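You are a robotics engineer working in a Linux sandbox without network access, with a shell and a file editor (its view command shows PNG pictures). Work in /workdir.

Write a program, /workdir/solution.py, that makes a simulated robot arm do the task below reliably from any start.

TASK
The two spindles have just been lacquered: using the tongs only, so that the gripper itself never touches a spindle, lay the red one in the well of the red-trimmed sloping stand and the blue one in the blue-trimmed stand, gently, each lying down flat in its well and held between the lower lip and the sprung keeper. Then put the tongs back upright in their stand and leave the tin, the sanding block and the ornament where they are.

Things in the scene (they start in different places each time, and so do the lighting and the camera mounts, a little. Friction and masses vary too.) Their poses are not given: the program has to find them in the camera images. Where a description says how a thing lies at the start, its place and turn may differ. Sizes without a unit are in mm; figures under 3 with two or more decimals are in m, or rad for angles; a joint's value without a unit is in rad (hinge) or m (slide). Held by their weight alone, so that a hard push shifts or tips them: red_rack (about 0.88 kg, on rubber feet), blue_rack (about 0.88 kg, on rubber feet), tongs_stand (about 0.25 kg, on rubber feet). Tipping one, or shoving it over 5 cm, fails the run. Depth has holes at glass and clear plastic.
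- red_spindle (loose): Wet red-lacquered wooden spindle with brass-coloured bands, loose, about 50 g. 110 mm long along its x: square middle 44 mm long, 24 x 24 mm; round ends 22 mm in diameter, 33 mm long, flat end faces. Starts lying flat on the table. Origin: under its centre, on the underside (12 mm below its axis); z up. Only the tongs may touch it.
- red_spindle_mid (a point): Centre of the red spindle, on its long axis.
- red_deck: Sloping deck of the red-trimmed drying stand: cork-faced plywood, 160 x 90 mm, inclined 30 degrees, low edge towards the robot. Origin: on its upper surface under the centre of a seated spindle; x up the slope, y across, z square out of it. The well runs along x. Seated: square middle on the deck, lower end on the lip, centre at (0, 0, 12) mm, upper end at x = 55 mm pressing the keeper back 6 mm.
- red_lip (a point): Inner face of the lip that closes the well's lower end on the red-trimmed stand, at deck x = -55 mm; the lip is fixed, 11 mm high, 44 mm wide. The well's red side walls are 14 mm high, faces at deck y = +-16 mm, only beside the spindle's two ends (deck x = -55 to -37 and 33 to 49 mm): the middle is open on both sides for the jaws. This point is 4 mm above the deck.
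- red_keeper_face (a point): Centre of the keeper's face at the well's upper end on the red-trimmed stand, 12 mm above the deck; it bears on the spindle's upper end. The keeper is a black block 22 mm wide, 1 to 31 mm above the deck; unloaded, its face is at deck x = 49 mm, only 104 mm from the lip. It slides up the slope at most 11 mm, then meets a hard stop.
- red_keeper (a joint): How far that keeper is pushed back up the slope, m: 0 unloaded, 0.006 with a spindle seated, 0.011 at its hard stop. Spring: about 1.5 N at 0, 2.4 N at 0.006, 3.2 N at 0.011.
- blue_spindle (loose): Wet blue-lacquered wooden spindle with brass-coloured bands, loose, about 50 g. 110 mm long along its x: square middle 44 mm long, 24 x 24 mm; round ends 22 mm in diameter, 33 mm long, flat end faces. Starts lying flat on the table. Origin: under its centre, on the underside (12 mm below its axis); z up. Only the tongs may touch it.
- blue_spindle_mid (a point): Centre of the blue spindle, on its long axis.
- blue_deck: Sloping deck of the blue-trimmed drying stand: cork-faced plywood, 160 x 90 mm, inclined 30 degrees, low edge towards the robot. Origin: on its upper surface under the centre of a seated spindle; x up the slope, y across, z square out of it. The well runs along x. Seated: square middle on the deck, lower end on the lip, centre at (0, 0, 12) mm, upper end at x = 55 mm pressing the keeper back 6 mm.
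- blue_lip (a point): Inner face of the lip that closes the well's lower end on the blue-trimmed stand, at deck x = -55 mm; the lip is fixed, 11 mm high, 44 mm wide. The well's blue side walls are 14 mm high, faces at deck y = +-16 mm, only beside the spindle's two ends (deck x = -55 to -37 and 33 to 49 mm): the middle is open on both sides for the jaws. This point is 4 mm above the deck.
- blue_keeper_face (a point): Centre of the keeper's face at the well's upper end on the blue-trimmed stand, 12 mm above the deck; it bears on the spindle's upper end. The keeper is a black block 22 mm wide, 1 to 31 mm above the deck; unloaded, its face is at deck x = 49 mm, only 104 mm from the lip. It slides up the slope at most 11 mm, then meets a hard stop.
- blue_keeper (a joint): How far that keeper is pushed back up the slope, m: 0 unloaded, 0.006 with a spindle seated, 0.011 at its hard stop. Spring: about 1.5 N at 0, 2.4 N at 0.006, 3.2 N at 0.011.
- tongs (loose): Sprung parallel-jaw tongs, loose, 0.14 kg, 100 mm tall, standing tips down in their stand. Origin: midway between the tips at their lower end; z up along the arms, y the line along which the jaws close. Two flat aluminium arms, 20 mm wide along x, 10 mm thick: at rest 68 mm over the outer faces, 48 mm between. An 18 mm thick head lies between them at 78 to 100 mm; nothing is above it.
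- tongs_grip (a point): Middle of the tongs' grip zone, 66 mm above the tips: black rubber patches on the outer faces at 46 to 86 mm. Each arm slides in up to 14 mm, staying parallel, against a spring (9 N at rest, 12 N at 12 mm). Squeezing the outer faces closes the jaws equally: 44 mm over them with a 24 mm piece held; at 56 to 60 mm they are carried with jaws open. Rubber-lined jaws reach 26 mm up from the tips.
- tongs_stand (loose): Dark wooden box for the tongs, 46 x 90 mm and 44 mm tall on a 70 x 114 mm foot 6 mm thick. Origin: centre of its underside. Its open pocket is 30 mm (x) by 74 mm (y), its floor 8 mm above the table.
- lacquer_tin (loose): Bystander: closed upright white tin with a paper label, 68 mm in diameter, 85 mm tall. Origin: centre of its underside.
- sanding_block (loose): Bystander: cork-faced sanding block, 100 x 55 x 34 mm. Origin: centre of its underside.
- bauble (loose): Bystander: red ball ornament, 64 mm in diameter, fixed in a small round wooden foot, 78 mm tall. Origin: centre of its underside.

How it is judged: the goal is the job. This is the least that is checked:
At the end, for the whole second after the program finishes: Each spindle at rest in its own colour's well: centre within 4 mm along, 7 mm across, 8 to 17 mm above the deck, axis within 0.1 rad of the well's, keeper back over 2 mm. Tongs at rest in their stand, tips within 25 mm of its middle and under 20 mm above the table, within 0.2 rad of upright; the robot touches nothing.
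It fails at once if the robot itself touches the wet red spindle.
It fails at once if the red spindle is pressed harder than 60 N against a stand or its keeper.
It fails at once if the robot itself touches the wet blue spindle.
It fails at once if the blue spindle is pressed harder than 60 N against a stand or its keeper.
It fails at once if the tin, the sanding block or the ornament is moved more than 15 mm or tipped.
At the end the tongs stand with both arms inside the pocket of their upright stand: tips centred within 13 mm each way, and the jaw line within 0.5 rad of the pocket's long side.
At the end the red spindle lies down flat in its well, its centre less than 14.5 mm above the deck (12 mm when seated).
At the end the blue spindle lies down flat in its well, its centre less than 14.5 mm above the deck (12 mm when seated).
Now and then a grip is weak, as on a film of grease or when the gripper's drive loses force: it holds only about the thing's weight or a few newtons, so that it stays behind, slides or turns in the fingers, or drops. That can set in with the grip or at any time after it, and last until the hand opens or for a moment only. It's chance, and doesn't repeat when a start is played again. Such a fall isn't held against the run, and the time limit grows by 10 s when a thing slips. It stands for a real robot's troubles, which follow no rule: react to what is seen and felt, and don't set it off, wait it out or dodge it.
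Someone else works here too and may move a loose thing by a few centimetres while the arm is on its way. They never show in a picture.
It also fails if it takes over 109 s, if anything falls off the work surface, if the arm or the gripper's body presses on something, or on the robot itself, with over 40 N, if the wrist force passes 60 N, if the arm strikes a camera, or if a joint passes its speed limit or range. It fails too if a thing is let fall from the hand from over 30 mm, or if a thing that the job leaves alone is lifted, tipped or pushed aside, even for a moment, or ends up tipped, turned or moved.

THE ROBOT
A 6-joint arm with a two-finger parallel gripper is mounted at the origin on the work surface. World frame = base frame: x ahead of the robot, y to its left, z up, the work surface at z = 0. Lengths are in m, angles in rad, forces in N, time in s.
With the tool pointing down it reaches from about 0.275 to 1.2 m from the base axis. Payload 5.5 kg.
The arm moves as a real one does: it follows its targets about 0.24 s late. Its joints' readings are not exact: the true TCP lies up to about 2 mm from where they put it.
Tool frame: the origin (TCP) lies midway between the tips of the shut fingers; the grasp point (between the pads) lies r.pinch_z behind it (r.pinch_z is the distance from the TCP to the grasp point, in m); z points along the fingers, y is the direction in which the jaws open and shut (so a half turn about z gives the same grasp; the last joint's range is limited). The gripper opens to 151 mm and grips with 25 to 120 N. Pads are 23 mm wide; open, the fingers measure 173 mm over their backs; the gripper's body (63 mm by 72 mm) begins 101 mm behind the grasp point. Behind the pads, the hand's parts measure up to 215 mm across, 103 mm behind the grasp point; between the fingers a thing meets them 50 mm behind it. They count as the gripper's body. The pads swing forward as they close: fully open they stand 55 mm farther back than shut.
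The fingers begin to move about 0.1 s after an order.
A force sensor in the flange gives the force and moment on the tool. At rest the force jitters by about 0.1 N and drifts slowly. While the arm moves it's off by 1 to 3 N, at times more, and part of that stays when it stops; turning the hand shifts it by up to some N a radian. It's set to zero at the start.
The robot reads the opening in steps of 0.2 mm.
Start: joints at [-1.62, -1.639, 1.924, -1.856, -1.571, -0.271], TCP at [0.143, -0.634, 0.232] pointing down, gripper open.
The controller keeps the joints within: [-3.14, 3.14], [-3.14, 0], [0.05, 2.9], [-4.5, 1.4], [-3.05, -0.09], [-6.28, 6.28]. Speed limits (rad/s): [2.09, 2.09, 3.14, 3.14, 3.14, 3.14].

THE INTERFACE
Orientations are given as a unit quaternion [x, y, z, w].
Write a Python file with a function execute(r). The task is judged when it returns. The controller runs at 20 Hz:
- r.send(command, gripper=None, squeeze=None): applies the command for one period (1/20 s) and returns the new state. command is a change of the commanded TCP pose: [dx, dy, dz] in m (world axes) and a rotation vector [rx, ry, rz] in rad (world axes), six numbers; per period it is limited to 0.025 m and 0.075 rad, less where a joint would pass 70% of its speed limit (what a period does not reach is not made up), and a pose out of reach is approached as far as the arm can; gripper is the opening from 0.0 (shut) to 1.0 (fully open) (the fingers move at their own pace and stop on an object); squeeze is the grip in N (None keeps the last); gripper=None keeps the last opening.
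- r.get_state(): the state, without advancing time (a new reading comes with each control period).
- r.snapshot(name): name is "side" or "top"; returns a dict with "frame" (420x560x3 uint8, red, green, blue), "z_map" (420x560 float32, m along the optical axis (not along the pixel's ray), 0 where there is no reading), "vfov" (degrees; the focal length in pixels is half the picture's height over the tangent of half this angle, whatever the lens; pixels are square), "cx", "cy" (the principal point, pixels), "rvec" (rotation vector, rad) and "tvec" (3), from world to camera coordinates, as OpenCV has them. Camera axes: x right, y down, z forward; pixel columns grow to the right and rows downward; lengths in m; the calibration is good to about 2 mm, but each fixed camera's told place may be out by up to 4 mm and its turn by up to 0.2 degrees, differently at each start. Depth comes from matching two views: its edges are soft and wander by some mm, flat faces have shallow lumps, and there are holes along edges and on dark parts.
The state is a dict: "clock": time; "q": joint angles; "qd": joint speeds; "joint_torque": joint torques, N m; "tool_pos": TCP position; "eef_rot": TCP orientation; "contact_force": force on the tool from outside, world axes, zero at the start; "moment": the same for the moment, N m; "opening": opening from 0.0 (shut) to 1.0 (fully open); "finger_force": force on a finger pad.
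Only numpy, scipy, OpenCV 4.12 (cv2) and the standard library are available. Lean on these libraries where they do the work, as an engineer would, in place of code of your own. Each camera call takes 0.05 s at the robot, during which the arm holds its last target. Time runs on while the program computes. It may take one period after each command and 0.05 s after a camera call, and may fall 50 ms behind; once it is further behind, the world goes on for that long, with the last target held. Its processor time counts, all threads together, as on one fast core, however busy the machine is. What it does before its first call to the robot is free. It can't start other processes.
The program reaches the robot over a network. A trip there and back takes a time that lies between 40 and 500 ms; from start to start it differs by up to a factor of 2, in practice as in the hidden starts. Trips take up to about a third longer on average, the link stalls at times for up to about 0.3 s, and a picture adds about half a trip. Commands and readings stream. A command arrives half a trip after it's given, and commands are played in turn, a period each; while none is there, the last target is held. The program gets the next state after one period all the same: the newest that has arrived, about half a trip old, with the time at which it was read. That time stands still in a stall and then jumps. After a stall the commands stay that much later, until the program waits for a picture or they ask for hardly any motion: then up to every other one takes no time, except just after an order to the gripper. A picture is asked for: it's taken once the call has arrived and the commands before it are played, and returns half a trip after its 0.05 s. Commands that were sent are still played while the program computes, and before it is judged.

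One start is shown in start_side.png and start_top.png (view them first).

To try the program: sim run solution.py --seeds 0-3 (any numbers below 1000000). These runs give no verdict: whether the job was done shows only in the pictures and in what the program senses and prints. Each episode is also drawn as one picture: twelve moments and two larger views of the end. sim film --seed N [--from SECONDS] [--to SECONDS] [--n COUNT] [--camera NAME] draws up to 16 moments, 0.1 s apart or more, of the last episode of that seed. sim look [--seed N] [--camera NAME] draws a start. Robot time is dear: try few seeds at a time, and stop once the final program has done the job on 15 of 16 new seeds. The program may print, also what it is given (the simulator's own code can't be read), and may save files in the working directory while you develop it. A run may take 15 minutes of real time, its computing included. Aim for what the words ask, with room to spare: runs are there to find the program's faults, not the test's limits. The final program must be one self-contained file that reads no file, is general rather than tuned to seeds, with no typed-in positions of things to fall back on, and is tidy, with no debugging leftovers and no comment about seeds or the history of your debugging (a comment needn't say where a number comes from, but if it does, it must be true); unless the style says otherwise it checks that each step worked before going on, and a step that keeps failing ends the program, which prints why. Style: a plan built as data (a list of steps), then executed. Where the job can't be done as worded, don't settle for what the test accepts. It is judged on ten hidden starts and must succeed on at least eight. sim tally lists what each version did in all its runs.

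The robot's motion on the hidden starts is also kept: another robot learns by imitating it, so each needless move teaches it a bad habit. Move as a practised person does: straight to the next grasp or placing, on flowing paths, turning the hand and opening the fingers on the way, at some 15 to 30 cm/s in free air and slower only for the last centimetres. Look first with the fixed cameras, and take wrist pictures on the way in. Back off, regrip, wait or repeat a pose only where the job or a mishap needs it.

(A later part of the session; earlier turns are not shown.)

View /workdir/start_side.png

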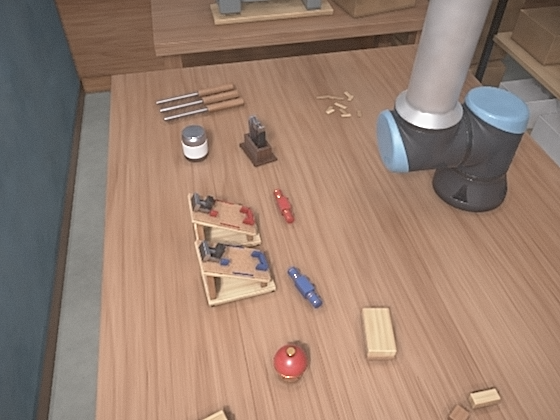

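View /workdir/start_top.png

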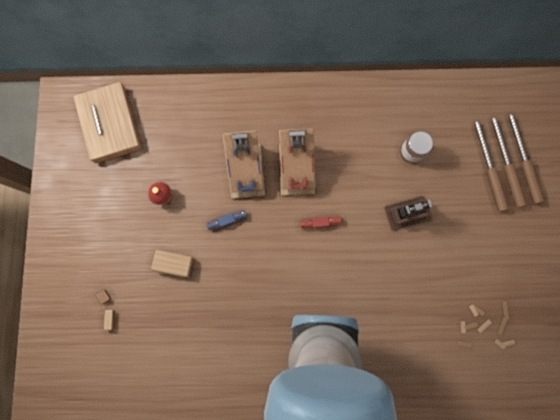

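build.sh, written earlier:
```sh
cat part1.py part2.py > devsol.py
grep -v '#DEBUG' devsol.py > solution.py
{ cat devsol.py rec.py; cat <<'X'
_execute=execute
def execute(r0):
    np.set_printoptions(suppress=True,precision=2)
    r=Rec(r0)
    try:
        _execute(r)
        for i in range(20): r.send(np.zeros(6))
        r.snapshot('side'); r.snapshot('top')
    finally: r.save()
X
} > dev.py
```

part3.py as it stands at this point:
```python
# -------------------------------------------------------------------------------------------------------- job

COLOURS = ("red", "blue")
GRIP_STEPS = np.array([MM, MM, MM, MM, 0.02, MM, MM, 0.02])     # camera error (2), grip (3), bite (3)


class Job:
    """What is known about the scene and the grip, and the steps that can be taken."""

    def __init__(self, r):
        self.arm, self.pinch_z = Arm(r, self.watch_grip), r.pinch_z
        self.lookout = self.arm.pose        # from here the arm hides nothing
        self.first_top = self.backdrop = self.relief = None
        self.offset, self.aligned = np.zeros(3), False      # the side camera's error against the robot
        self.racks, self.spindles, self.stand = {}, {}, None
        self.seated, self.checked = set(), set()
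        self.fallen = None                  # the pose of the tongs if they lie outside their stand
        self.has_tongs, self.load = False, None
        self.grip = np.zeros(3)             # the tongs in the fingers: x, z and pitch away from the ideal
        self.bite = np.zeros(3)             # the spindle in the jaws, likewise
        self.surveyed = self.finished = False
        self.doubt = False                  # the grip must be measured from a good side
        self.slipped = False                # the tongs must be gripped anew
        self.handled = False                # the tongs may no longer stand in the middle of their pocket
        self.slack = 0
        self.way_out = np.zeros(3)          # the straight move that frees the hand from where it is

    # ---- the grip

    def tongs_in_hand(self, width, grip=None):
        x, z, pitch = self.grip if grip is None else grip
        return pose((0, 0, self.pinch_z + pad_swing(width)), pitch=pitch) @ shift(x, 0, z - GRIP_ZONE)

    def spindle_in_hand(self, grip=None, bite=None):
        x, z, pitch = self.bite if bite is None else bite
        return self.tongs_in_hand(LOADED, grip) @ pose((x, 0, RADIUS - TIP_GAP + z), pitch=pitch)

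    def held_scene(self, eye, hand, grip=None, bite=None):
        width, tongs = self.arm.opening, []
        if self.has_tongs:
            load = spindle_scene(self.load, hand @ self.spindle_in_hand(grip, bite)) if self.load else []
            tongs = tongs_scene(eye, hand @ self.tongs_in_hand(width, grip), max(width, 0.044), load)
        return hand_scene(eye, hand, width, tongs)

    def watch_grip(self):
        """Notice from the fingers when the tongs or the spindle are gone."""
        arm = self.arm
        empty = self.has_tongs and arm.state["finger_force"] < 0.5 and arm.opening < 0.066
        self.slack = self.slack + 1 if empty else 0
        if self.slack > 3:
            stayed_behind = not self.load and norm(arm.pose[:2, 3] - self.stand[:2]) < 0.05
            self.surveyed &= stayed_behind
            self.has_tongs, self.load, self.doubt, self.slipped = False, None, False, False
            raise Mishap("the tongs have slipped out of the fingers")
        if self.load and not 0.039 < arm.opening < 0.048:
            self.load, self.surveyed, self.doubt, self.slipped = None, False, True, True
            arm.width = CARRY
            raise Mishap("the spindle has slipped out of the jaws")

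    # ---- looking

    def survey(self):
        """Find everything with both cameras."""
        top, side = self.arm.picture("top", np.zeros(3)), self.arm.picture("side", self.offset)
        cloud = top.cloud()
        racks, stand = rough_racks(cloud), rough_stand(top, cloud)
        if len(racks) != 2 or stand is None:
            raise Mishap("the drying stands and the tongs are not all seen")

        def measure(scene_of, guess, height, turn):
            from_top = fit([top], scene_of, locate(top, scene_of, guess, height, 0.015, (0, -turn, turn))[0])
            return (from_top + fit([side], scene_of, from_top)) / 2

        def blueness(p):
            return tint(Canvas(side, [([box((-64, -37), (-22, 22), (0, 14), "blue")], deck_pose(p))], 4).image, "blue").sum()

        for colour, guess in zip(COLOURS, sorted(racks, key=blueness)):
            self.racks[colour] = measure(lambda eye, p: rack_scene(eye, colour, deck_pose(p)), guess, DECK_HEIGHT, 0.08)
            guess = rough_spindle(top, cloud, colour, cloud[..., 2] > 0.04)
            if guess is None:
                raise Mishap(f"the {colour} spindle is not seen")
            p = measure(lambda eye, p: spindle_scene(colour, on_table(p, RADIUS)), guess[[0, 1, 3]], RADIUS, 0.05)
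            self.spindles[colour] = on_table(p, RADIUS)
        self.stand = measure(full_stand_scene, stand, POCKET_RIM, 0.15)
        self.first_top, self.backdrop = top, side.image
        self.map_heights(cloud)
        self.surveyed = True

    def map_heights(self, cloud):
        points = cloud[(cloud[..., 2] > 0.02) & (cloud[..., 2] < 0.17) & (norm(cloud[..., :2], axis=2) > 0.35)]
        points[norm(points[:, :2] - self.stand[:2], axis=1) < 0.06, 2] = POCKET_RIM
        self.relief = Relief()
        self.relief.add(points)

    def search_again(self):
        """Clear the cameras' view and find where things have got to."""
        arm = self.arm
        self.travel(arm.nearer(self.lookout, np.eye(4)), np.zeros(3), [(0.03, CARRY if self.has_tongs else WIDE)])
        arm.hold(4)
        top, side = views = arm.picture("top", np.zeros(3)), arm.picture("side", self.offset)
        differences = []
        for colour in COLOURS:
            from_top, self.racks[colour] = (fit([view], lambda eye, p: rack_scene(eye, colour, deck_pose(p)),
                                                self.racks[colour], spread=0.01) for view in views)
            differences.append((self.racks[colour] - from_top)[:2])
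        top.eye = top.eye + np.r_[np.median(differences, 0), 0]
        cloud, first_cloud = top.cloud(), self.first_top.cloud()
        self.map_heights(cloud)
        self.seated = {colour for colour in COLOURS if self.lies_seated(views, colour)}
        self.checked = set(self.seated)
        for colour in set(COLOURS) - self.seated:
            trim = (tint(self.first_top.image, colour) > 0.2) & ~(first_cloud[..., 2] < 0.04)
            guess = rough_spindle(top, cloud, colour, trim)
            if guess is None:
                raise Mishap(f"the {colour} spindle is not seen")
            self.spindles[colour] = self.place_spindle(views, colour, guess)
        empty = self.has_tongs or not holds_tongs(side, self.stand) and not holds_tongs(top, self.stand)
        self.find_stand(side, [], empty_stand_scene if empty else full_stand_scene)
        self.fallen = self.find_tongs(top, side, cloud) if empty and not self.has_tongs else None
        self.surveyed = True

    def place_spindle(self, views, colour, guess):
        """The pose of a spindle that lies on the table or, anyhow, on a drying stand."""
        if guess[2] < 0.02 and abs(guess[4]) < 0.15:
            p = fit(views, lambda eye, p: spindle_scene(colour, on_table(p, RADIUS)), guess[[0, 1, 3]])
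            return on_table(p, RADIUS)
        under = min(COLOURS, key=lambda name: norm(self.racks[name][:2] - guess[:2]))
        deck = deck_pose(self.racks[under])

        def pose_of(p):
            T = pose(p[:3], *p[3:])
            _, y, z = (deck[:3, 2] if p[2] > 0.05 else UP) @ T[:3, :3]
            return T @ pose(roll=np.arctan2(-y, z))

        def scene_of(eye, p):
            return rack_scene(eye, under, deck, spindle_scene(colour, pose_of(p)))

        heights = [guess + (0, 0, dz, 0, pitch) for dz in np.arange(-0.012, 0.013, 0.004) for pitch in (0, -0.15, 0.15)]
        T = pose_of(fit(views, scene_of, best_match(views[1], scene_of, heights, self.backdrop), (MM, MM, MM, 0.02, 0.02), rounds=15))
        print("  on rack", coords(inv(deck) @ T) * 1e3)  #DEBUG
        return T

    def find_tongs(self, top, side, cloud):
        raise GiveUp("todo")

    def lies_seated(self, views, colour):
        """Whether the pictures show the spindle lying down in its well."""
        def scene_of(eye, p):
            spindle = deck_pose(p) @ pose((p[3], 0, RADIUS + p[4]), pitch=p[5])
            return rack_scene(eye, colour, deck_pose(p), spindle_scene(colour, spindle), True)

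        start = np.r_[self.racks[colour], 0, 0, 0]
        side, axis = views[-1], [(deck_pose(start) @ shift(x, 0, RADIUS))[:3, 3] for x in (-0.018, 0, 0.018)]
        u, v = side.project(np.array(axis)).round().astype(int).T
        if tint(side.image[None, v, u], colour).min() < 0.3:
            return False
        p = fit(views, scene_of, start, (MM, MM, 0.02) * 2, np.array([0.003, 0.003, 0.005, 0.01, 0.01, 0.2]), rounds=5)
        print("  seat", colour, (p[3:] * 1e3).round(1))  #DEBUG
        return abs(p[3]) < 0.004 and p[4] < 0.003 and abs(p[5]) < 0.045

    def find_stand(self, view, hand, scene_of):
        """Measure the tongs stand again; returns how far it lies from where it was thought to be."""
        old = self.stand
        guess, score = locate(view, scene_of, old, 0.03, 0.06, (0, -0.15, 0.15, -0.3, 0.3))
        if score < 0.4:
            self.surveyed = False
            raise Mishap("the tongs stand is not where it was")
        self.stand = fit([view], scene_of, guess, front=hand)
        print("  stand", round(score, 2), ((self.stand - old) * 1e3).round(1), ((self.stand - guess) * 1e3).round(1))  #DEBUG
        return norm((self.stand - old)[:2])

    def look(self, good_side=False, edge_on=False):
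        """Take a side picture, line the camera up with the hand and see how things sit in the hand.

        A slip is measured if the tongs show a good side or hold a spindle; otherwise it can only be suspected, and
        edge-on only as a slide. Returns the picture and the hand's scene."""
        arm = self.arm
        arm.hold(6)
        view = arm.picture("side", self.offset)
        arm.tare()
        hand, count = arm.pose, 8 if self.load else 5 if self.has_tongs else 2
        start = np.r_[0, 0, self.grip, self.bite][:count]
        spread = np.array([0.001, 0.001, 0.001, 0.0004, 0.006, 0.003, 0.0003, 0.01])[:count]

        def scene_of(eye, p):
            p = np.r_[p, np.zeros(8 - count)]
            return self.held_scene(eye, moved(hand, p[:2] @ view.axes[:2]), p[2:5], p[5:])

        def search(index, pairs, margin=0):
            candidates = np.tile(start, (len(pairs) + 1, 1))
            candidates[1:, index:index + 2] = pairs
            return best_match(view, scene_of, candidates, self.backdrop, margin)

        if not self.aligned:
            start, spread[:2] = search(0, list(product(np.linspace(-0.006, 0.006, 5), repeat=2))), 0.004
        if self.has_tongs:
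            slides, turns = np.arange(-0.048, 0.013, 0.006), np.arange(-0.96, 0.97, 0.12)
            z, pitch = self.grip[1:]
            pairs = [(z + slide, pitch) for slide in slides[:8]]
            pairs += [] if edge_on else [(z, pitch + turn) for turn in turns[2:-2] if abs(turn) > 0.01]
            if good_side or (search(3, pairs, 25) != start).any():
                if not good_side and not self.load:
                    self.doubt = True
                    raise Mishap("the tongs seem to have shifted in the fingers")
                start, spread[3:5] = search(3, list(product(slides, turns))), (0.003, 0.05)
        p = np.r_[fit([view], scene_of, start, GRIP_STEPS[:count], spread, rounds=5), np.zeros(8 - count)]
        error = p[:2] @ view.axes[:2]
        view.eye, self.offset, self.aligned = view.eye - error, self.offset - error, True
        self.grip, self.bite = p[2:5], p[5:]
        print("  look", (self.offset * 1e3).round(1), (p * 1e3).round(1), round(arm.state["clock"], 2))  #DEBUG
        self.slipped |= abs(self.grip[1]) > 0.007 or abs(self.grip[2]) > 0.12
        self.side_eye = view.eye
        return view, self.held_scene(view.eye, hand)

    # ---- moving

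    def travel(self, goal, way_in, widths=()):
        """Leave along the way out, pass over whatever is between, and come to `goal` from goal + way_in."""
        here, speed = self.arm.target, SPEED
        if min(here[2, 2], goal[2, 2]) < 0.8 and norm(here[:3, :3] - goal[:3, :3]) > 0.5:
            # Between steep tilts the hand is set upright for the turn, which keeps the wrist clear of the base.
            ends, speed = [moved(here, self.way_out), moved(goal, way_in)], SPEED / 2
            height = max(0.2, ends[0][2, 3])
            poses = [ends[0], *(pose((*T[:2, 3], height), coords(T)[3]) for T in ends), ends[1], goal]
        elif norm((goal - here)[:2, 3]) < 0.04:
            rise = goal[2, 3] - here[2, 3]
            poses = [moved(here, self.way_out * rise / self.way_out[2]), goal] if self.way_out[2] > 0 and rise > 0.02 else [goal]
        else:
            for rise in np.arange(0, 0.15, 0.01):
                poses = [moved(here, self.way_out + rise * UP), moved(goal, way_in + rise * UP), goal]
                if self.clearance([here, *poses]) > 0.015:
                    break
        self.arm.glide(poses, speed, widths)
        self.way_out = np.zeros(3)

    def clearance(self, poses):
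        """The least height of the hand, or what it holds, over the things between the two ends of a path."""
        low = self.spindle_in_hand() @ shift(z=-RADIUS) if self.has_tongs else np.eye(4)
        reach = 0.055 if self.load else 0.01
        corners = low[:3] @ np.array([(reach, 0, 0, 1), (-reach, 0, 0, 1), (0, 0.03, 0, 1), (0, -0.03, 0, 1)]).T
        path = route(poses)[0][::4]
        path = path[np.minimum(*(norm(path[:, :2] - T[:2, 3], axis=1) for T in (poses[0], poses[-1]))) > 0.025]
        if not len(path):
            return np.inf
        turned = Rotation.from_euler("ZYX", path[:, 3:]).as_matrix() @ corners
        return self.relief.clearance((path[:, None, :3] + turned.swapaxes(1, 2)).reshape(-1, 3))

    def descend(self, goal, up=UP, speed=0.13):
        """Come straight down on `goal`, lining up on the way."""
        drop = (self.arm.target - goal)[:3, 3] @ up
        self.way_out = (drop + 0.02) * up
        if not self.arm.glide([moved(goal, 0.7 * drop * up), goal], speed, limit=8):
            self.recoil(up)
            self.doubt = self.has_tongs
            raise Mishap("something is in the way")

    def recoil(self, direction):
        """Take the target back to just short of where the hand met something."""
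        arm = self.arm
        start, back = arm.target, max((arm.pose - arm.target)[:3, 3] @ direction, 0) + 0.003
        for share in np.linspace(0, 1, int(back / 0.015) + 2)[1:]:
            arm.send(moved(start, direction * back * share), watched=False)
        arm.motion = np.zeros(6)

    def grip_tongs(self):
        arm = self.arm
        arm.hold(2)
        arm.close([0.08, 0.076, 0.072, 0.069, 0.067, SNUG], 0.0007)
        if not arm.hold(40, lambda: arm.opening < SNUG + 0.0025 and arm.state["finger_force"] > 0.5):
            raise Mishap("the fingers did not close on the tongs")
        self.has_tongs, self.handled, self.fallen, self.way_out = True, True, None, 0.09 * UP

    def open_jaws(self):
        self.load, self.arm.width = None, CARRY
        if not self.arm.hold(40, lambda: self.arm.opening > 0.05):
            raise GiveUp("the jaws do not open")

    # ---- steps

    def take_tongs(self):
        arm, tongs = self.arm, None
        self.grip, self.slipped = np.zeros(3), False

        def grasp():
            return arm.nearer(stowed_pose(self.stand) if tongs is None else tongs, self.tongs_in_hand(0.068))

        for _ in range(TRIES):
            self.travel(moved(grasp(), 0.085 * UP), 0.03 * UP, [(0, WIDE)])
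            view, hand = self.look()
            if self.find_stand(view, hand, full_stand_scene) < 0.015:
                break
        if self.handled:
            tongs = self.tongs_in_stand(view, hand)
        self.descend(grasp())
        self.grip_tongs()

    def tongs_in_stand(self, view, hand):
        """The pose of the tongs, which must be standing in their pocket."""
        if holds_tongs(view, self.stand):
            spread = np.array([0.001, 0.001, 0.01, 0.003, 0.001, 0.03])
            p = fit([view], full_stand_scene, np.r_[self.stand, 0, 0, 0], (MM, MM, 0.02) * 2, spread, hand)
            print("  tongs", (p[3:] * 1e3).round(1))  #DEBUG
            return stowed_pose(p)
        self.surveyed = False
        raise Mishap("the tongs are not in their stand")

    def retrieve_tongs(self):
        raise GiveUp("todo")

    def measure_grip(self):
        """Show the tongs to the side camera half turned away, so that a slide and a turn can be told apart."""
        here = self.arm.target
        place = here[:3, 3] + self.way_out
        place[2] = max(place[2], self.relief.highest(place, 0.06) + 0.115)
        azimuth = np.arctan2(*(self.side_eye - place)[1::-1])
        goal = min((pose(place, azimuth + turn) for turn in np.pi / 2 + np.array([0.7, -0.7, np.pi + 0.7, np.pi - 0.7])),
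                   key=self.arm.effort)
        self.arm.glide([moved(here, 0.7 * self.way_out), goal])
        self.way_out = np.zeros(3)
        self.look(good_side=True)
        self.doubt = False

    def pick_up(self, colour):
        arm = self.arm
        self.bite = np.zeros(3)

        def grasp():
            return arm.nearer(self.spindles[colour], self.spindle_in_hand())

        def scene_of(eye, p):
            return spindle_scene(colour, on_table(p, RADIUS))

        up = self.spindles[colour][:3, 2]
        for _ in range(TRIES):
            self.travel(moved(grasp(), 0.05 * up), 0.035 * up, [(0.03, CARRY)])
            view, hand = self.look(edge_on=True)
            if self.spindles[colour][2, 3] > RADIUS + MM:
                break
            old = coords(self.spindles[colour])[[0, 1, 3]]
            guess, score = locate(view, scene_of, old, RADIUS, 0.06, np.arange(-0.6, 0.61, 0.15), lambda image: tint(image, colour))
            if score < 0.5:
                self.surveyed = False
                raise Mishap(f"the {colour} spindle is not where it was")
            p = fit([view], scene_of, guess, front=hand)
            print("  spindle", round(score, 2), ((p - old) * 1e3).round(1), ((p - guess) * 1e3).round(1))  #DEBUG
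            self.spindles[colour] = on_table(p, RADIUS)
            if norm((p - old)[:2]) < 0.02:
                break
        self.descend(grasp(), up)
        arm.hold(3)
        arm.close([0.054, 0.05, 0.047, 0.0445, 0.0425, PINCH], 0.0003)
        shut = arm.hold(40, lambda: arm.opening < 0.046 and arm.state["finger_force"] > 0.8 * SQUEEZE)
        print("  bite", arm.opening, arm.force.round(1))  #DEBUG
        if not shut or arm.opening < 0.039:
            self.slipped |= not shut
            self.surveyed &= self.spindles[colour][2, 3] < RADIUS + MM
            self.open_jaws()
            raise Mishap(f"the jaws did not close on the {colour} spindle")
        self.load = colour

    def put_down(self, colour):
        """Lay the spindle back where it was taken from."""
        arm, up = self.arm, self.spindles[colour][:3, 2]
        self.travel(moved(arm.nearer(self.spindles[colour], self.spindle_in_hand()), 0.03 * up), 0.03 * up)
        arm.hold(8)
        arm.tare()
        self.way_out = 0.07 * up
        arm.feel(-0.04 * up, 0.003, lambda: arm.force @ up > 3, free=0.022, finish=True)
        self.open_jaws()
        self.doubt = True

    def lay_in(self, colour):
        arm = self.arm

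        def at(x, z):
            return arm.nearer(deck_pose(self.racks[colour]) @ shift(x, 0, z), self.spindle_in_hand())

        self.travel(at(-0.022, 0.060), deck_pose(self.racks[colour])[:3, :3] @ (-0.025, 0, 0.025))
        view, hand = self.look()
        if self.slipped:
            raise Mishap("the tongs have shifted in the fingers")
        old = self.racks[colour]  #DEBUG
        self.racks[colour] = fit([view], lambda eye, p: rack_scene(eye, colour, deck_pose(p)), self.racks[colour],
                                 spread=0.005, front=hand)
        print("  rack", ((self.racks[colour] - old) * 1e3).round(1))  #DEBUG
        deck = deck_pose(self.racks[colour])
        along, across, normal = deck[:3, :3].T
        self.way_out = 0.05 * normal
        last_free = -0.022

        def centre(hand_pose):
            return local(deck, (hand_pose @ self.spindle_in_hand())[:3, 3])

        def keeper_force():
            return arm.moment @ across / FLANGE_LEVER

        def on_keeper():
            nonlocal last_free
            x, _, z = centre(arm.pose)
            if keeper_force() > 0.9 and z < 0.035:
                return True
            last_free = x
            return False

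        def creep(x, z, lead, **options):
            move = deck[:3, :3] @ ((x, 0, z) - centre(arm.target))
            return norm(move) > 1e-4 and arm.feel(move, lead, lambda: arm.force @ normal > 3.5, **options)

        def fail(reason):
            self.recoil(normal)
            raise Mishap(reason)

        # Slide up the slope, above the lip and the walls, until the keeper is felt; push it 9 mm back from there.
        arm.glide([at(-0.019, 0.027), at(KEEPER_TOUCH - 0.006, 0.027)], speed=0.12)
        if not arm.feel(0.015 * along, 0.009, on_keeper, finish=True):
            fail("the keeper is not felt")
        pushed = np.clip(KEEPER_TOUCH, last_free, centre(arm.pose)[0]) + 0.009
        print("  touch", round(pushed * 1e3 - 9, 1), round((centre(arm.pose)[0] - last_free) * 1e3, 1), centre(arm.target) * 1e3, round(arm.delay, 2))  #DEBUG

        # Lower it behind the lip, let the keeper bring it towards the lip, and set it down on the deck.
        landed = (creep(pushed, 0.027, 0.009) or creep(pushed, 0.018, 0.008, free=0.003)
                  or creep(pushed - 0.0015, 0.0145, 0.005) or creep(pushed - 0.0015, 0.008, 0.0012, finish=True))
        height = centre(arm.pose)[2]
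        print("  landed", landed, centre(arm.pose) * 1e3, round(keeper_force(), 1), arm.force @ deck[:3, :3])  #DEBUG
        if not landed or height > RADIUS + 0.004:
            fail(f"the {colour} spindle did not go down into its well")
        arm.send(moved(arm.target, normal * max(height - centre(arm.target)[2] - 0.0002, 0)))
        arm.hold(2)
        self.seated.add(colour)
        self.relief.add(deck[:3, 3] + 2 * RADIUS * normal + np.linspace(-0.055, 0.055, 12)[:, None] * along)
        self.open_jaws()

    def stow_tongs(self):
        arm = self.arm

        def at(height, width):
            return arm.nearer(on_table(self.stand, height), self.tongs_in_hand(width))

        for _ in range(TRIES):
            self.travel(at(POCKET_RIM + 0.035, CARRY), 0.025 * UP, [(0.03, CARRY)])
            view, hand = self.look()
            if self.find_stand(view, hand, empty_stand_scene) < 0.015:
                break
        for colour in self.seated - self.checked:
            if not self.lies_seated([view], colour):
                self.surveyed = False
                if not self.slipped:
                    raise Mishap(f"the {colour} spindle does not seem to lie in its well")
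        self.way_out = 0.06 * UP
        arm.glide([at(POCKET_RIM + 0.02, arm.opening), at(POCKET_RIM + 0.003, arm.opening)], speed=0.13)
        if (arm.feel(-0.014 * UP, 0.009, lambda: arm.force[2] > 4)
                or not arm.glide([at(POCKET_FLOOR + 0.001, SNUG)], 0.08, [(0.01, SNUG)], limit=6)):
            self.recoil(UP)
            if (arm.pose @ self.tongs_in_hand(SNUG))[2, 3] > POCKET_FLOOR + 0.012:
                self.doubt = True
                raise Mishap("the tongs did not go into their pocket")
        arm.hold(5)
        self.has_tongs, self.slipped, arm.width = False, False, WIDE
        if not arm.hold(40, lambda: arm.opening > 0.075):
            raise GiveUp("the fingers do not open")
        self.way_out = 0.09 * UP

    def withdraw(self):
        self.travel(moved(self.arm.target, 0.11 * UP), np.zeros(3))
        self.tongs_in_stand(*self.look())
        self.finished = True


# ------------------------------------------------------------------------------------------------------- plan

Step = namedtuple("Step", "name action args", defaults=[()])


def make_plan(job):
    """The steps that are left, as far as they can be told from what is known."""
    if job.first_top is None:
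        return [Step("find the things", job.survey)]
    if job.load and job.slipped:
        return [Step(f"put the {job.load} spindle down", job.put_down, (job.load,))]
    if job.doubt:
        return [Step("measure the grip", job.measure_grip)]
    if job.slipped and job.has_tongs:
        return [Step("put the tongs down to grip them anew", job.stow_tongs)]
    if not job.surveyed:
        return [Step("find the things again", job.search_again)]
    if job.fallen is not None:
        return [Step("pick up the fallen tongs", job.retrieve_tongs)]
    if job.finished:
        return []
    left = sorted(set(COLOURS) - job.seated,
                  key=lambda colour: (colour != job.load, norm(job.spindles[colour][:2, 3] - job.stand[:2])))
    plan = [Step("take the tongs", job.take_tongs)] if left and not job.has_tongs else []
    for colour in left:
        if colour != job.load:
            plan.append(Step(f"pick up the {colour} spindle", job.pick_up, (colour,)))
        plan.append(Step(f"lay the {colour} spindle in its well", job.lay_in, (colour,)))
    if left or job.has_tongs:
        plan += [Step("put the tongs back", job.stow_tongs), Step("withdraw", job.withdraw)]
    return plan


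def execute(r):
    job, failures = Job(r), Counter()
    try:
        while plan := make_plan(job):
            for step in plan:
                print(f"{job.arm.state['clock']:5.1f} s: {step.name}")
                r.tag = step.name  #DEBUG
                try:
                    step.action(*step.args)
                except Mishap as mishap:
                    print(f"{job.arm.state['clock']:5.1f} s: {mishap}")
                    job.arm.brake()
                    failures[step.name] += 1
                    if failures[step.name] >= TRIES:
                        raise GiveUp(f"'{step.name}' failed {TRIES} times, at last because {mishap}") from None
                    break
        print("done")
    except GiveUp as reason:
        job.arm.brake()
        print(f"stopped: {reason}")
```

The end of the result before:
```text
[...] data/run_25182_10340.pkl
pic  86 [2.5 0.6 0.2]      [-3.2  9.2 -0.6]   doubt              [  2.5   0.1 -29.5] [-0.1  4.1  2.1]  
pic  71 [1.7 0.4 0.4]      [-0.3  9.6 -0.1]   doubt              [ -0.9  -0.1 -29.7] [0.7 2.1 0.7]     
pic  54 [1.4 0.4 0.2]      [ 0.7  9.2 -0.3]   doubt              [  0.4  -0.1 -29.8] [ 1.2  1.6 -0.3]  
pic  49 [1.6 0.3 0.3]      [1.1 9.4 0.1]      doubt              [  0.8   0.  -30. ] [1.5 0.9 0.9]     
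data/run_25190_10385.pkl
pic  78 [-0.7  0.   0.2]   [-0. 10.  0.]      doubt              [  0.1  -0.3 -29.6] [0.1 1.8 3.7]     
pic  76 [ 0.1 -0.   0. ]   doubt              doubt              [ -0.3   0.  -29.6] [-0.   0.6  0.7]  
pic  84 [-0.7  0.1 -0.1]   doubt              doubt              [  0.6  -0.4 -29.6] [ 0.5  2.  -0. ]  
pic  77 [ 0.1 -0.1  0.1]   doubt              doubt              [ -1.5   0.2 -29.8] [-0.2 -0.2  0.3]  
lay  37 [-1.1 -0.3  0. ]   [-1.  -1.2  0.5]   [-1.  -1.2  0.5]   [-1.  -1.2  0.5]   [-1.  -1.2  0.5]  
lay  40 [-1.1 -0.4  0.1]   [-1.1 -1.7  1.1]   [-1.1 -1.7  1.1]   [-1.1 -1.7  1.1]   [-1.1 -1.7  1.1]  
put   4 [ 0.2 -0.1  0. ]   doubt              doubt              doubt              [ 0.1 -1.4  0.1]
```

```bash
cd /workdir; python3 - <<'E'
s=open('part3.py').read()
s=s.replace('''        if self.has_tongs:
            slides, turns''','''        if edge_on:
            spread[2:5] *= 0.05
        if self.has_tongs and (good_side or not self.just_measured):
            slides, turns''')
s=s.replace("        self.side_eye = view.eye\n","        self.side_eye, self.just_measured = view.eye, good_side\n")
s=s.replace("        self.slack = 0\n","        self.just_measured = False\n        self.side_eye = None\n        self.slack = 0\n",1)
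open('part3.py','w').write(s)
E
sh build.sh
cat > inj.py <<'E'
import sys
# name, step prefix, period in step (or 'open' = at first opening order), width, periods (0: until hand opens)
name,spec=sys.argv[1],sys.argv[2]
s=open('dev.py').read()
s+=f'''
SPEC={spec}
_send=Rec.send
def send(s,c,gripper=None,squeeze=None):
    d=s.__dict__; d.setdefault('n',0); d.setdefault('left',None); d.setdefault('want',1.)
    if gripper is not None: s.want=gripper
    if s.left is None and s.tag.startswith(SPEC[0]):
        s.n+=1
        if s.n==SPEC[1] or SPEC[1]=='open' and gripper is not None and gripper*.151>.055:
            s.left=SPEC[3] or 10**6; print('INJECT',s.get_state()['clock']); return _send(s,c,SPEC[2]/.151,40)
    elif s.left:
        s.left-=1
        if s.want>.6 and not SPEC[3]: s.left=0
        return _send(s,c,None if s.left else s.want,None if s.left else 40)
    return _send(s,c,gripper,squeeze)
Rec.send=send
'''
open(name,'w').write(s)
E
python3 inj.py i1.py "('pick',28,.075,6)"; python3 inj.py i2.py "('lay',22,.075,6)"; python3 inj.py i3.py "('lay',42,.066,0)"; python3 inj.py i4.py "('lay','open',.075,25)"
(sim run i1.py --seeds 5 > o1 &  sim run i2.py --seeds 6 >o2 & sim run i3.py --seeds 8 > o3 & sim run i4.py --seeds 7 > o4 & wait); cat o1 o2 o3 o4
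```

```text
seed 5: ran (15.72 s, 0.57 s of it while the program computed)
  peaks (forces smoothed over 0.04 s; joint_speed as a share of its limit): {'wrist_N': 10.63, 'joint_speed': 0.32}
  printed:
      0.0 s: find the things
      0.5 s: take the tongs
      look [ 0.3 -0.1  0. ] [0.4 0.  0.  0.  0.  0.  0.  0. ] 4.38
      stand 0.77 [ 2.2 -1.3  1.1] [0.6 3.7 1.1]
      6.1 s: pick up the blue spindle
    INJECT 7.4417
      8.2 s: the tongs have slipped out of the fingers
      8.3 s: find the things again
      holds 0
      holds 0
      stand 0.93 [-0.6 -2.2 -3.7] [-0.6 -2.2 -3.7]
    stopped: todo
    saved data/run_26088_16122.pkl
seed 5 drawn, picture: /workdir/pics/film_22_5.png
1 run
seed 6: ran (20.71 s, 0.65 s of it while the program computed)
  peaks (forces smoothed over 0.04 s; joint_speed as a share of its limit): {'wrist_N': 11.49, 'joint_speed': 0.42}
  printed:
      0.0 s: find the things
      0.5 s: take the tongs
      look [ 3.3  0.4 -1.2] [ 3.2 -1.6  0.   0.   0.   0.   0.   0. ] 4.28
      stand 0.78 [  3.2   4.8 -14.2] [ -0.5   0.8 -14.2]
      5.9 s: pick up the red spindle
      look [ 2.2  0.2 -0.7] [-1.   0.6 -0.   0.  -0.   0.   0.   0. ] 8.89
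      spindle 0.79 [2.5 2.2 8.9] [0.1 2.6 8.9]
      bite 0.04136879310344828 [-0.4  0.   4.6]
     10.4 s: lay the red spindle in its well
    INJECT 11.4417
     11.8 s: the spindle has slipped out of the jaws
     12.2 s: measure the grip
     12.4 s: the tongs have slipped out of the fingers
     12.5 s: find the things again
      holds 0
      holds 0
      stand 0.87 [-1.6 -0.7  4.8] [-2.6 -5.2  4.8]
    stopped: todo
    saved data/run_26092_16114.pkl
seed 6 drawn, picture: /workdir/pics/film_19_6.png
1 run
seed 8: ran (64.88 s, 2.7 s of it while the program computed)
  peaks (forces smoothed over 0.04 s; joint_speed as a share of its limit): {'wrist_N': 11.11, 'joint_speed': 0.35}; upsets: ['red_spindle was moved 16 mm at 10.2 s']
  printed:
      0.0 s: find the things
      0.6 s: take the tongs
      look [ 3.5  4.3 -5.3] [ 2.5 -7.3  0.   0.   0.   0.   0.   0. ] 4.53
      stand 0.78 [  3.2   8.7 -21.5] [ -2.5  -5.1 -21.5]
      6.3 s: pick up the blue spindle
      look [ 2.9  3.8 -4.6] [-0.5  1.   0.   0.   0.   0.   0.   0. ] 9.42
      spindle 0.67 [2.9 5.4 0.4] [ -0.5   2.5 150.4]
      bite 0.04136879310344828 [-1.  -0.2  6.6]
     11.0 s: lay the blue spindle in its well
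    INJECT 13.0167
      look [ 4.   2.1 -3.1] [  1.5   2.    1.7   0.8 -18.1  -3.7  -0.1  -4.9] 13.97
      rack [2.6 3.  0.4]
     14.5 s: the spindle has slipped out of the jaws
     14.5 s: measure the grip
      look [ 3.9  2.9 -3.9] [-0.2 -1.   0.9  0.  12.9  0.   0.   0. ] 16.42
     16.4 s: put the tongs down to grip them anew
      look [ 4.   2.9 -3.9] [ 0.1 -0.1  0.9  0.1 11.8  0.   0.   0. ] 18.77
      stand 0.86 [ 0.1 -3.1 11.3] [-2.8 -2.5 11.3]
     21.6 s: find the things again
      holds 128
      stand 0.84 [-0.2  0.   6.1] [-0.2  0.   6.1]
     25.5 s: take the tongs
      look [ 3.7  4.5 -5.5] [-0.7 -2.1  0.   0.   0.   0.   0.   0. ] 29.32
      stand 0.77 [  0.2   3.4 -12.6] [ -0.8  -1.4 -12.6]
      holds 131
      tongs [  0.5  -0.1 -22.2]
     31.1 s: pick up the blue spindle
      look [ 3.6  3.7 -4.6] [ 0.1  1.1  0.   0.  -0.   0.   0.   0. ] 33.54
      spindle 0.65 [-0.4  1.8 11.4] [   3.2    5.2 -138.6]
      bite 0.04136879310344828 [-0.6  0.4  6.4]
     35.1 s: lay the blue spindle in its well
      look [ 3.7  2.3 -3.2] [ 0.4  1.9  1.6 -0.2 -3.3 -0.7 -0.1 -4.7] 37.18
      rack [-0.5 -1.2 -1. ]
      touch -6.0 1.0 [ 1.59  0.   27.  ] 0.6
      landed True [ 1.    0.13 13.01] 2.4 [-2.48  0.54  3.75]
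     42.2 s: pick up the red spindle
      look [ 2.6  3.3 -4. ] [-1.3 -1.   1.6 -0.2 -3.2  0.   0.   0. ] 45.55
      spindle 0.72 [-1.5 -0.4  6.4] [ 0.7 -0.9  6.4]
      bite 0.04136879310344828 [-0.2 -0.1  5.5]
     47.1 s: lay the red spindle in its well
      look [ 3.8  2.6 -3.5] [ 1.3  0.6  2.1 -0.1 -6.5 -0.5 -0.2  3.5] 49.71
      rack [-0.4 -0.5  0. ]
      touch -6.0 0.9 [ 2.81  0.   27.  ] 0.45
      landed True [ 0.67  0.15 13.15] 4.4 [-3.44 -0.13  5.31]
     54.0 s: put the tongs back
      look [ 4.   3.  -4.1] [ 0.1 -0.7  1.9 -0.1 -7.4  0.   0.   0. ] 57.22
      stand 0.86 [ 0.2 -3.1  2.8] [-2.7 -2.4  2.8]
      seat blue [-0.5 -1.3 -8.5]
      seat red [ 0.7 -1.  -7.3]
     60.1 s: withdraw
      look [ 2.7  2.5 -3.2] [-1.1  1.2  0.   0.   0.   0.   0.   0. ] 61.65
      holds 144
      tongs [  2.6  -0.3 -32.7]
    done
    saved data/run_26129_16113.pkl
seed 8 drawn, picture: /workdir/pics/film_20_8.png
1 run
seed 7: ran (25.78 s, 1.11 s of it while the program computed)
  peaks (forces smoothed over 0.04 s; joint_speed as a share of its limit): {'wrist_N': 10.15, 'joint_speed': 0.35}
  printed:
      0.0 s: find the things
      0.4 s: take the tongs
      look [-1.1  1.8 -1.5] [-1.5 -2.1  0.   0.   0.   0.   0.   0. ] 4.05
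      stand 0.77 [ 0.8  3.8 -4. ] [-0.2 -0.9 -4. ]
      5.7 s: pick up the blue spindle
      look [-0.2  1.  -0.9] [ 1.1  0.8  0.  -0.  -0.   0.   0.   0. ] 8.54
      spindle 0.83 [ 1.7  3.2 -2.8] [ 0.8 -0.2 -2.8]
      bite 0.041733275862068965 [-5.7  1.1 17.9]
     10.0 s: lay the blue spindle in its well
      look [ 1.5  0.4 -0.7] [ 1.8  0.2 -1.   0.1  2.5  3.   0.   0. ] 12.54
      rack [3.8 2.4 0.3]
      touch -7.2 0.8 [ 0.81 -0.   27.  ] 0.35
      landed True [-0.54  0.11 13.91] 3.2 [-2.32 -0.18  3.6 ]
    INJECT 15.8167
     16.1 s: pick up the red spindle
     17.5 s: the tongs have slipped out of the fingers
     17.9 s: find the things again
      seat blue [ 0.1 -2.1 11.3]
      holds 0
      holds 0
      stand 0.9 [ 2.6 -1.4  5.7] [-0.2 -0.7  5.7]
    stopped: todo
    saved data/run_26096_16118.pkl
seed 7 drawn, picture: /workdir/pics/film_21_7.png
1 run
```

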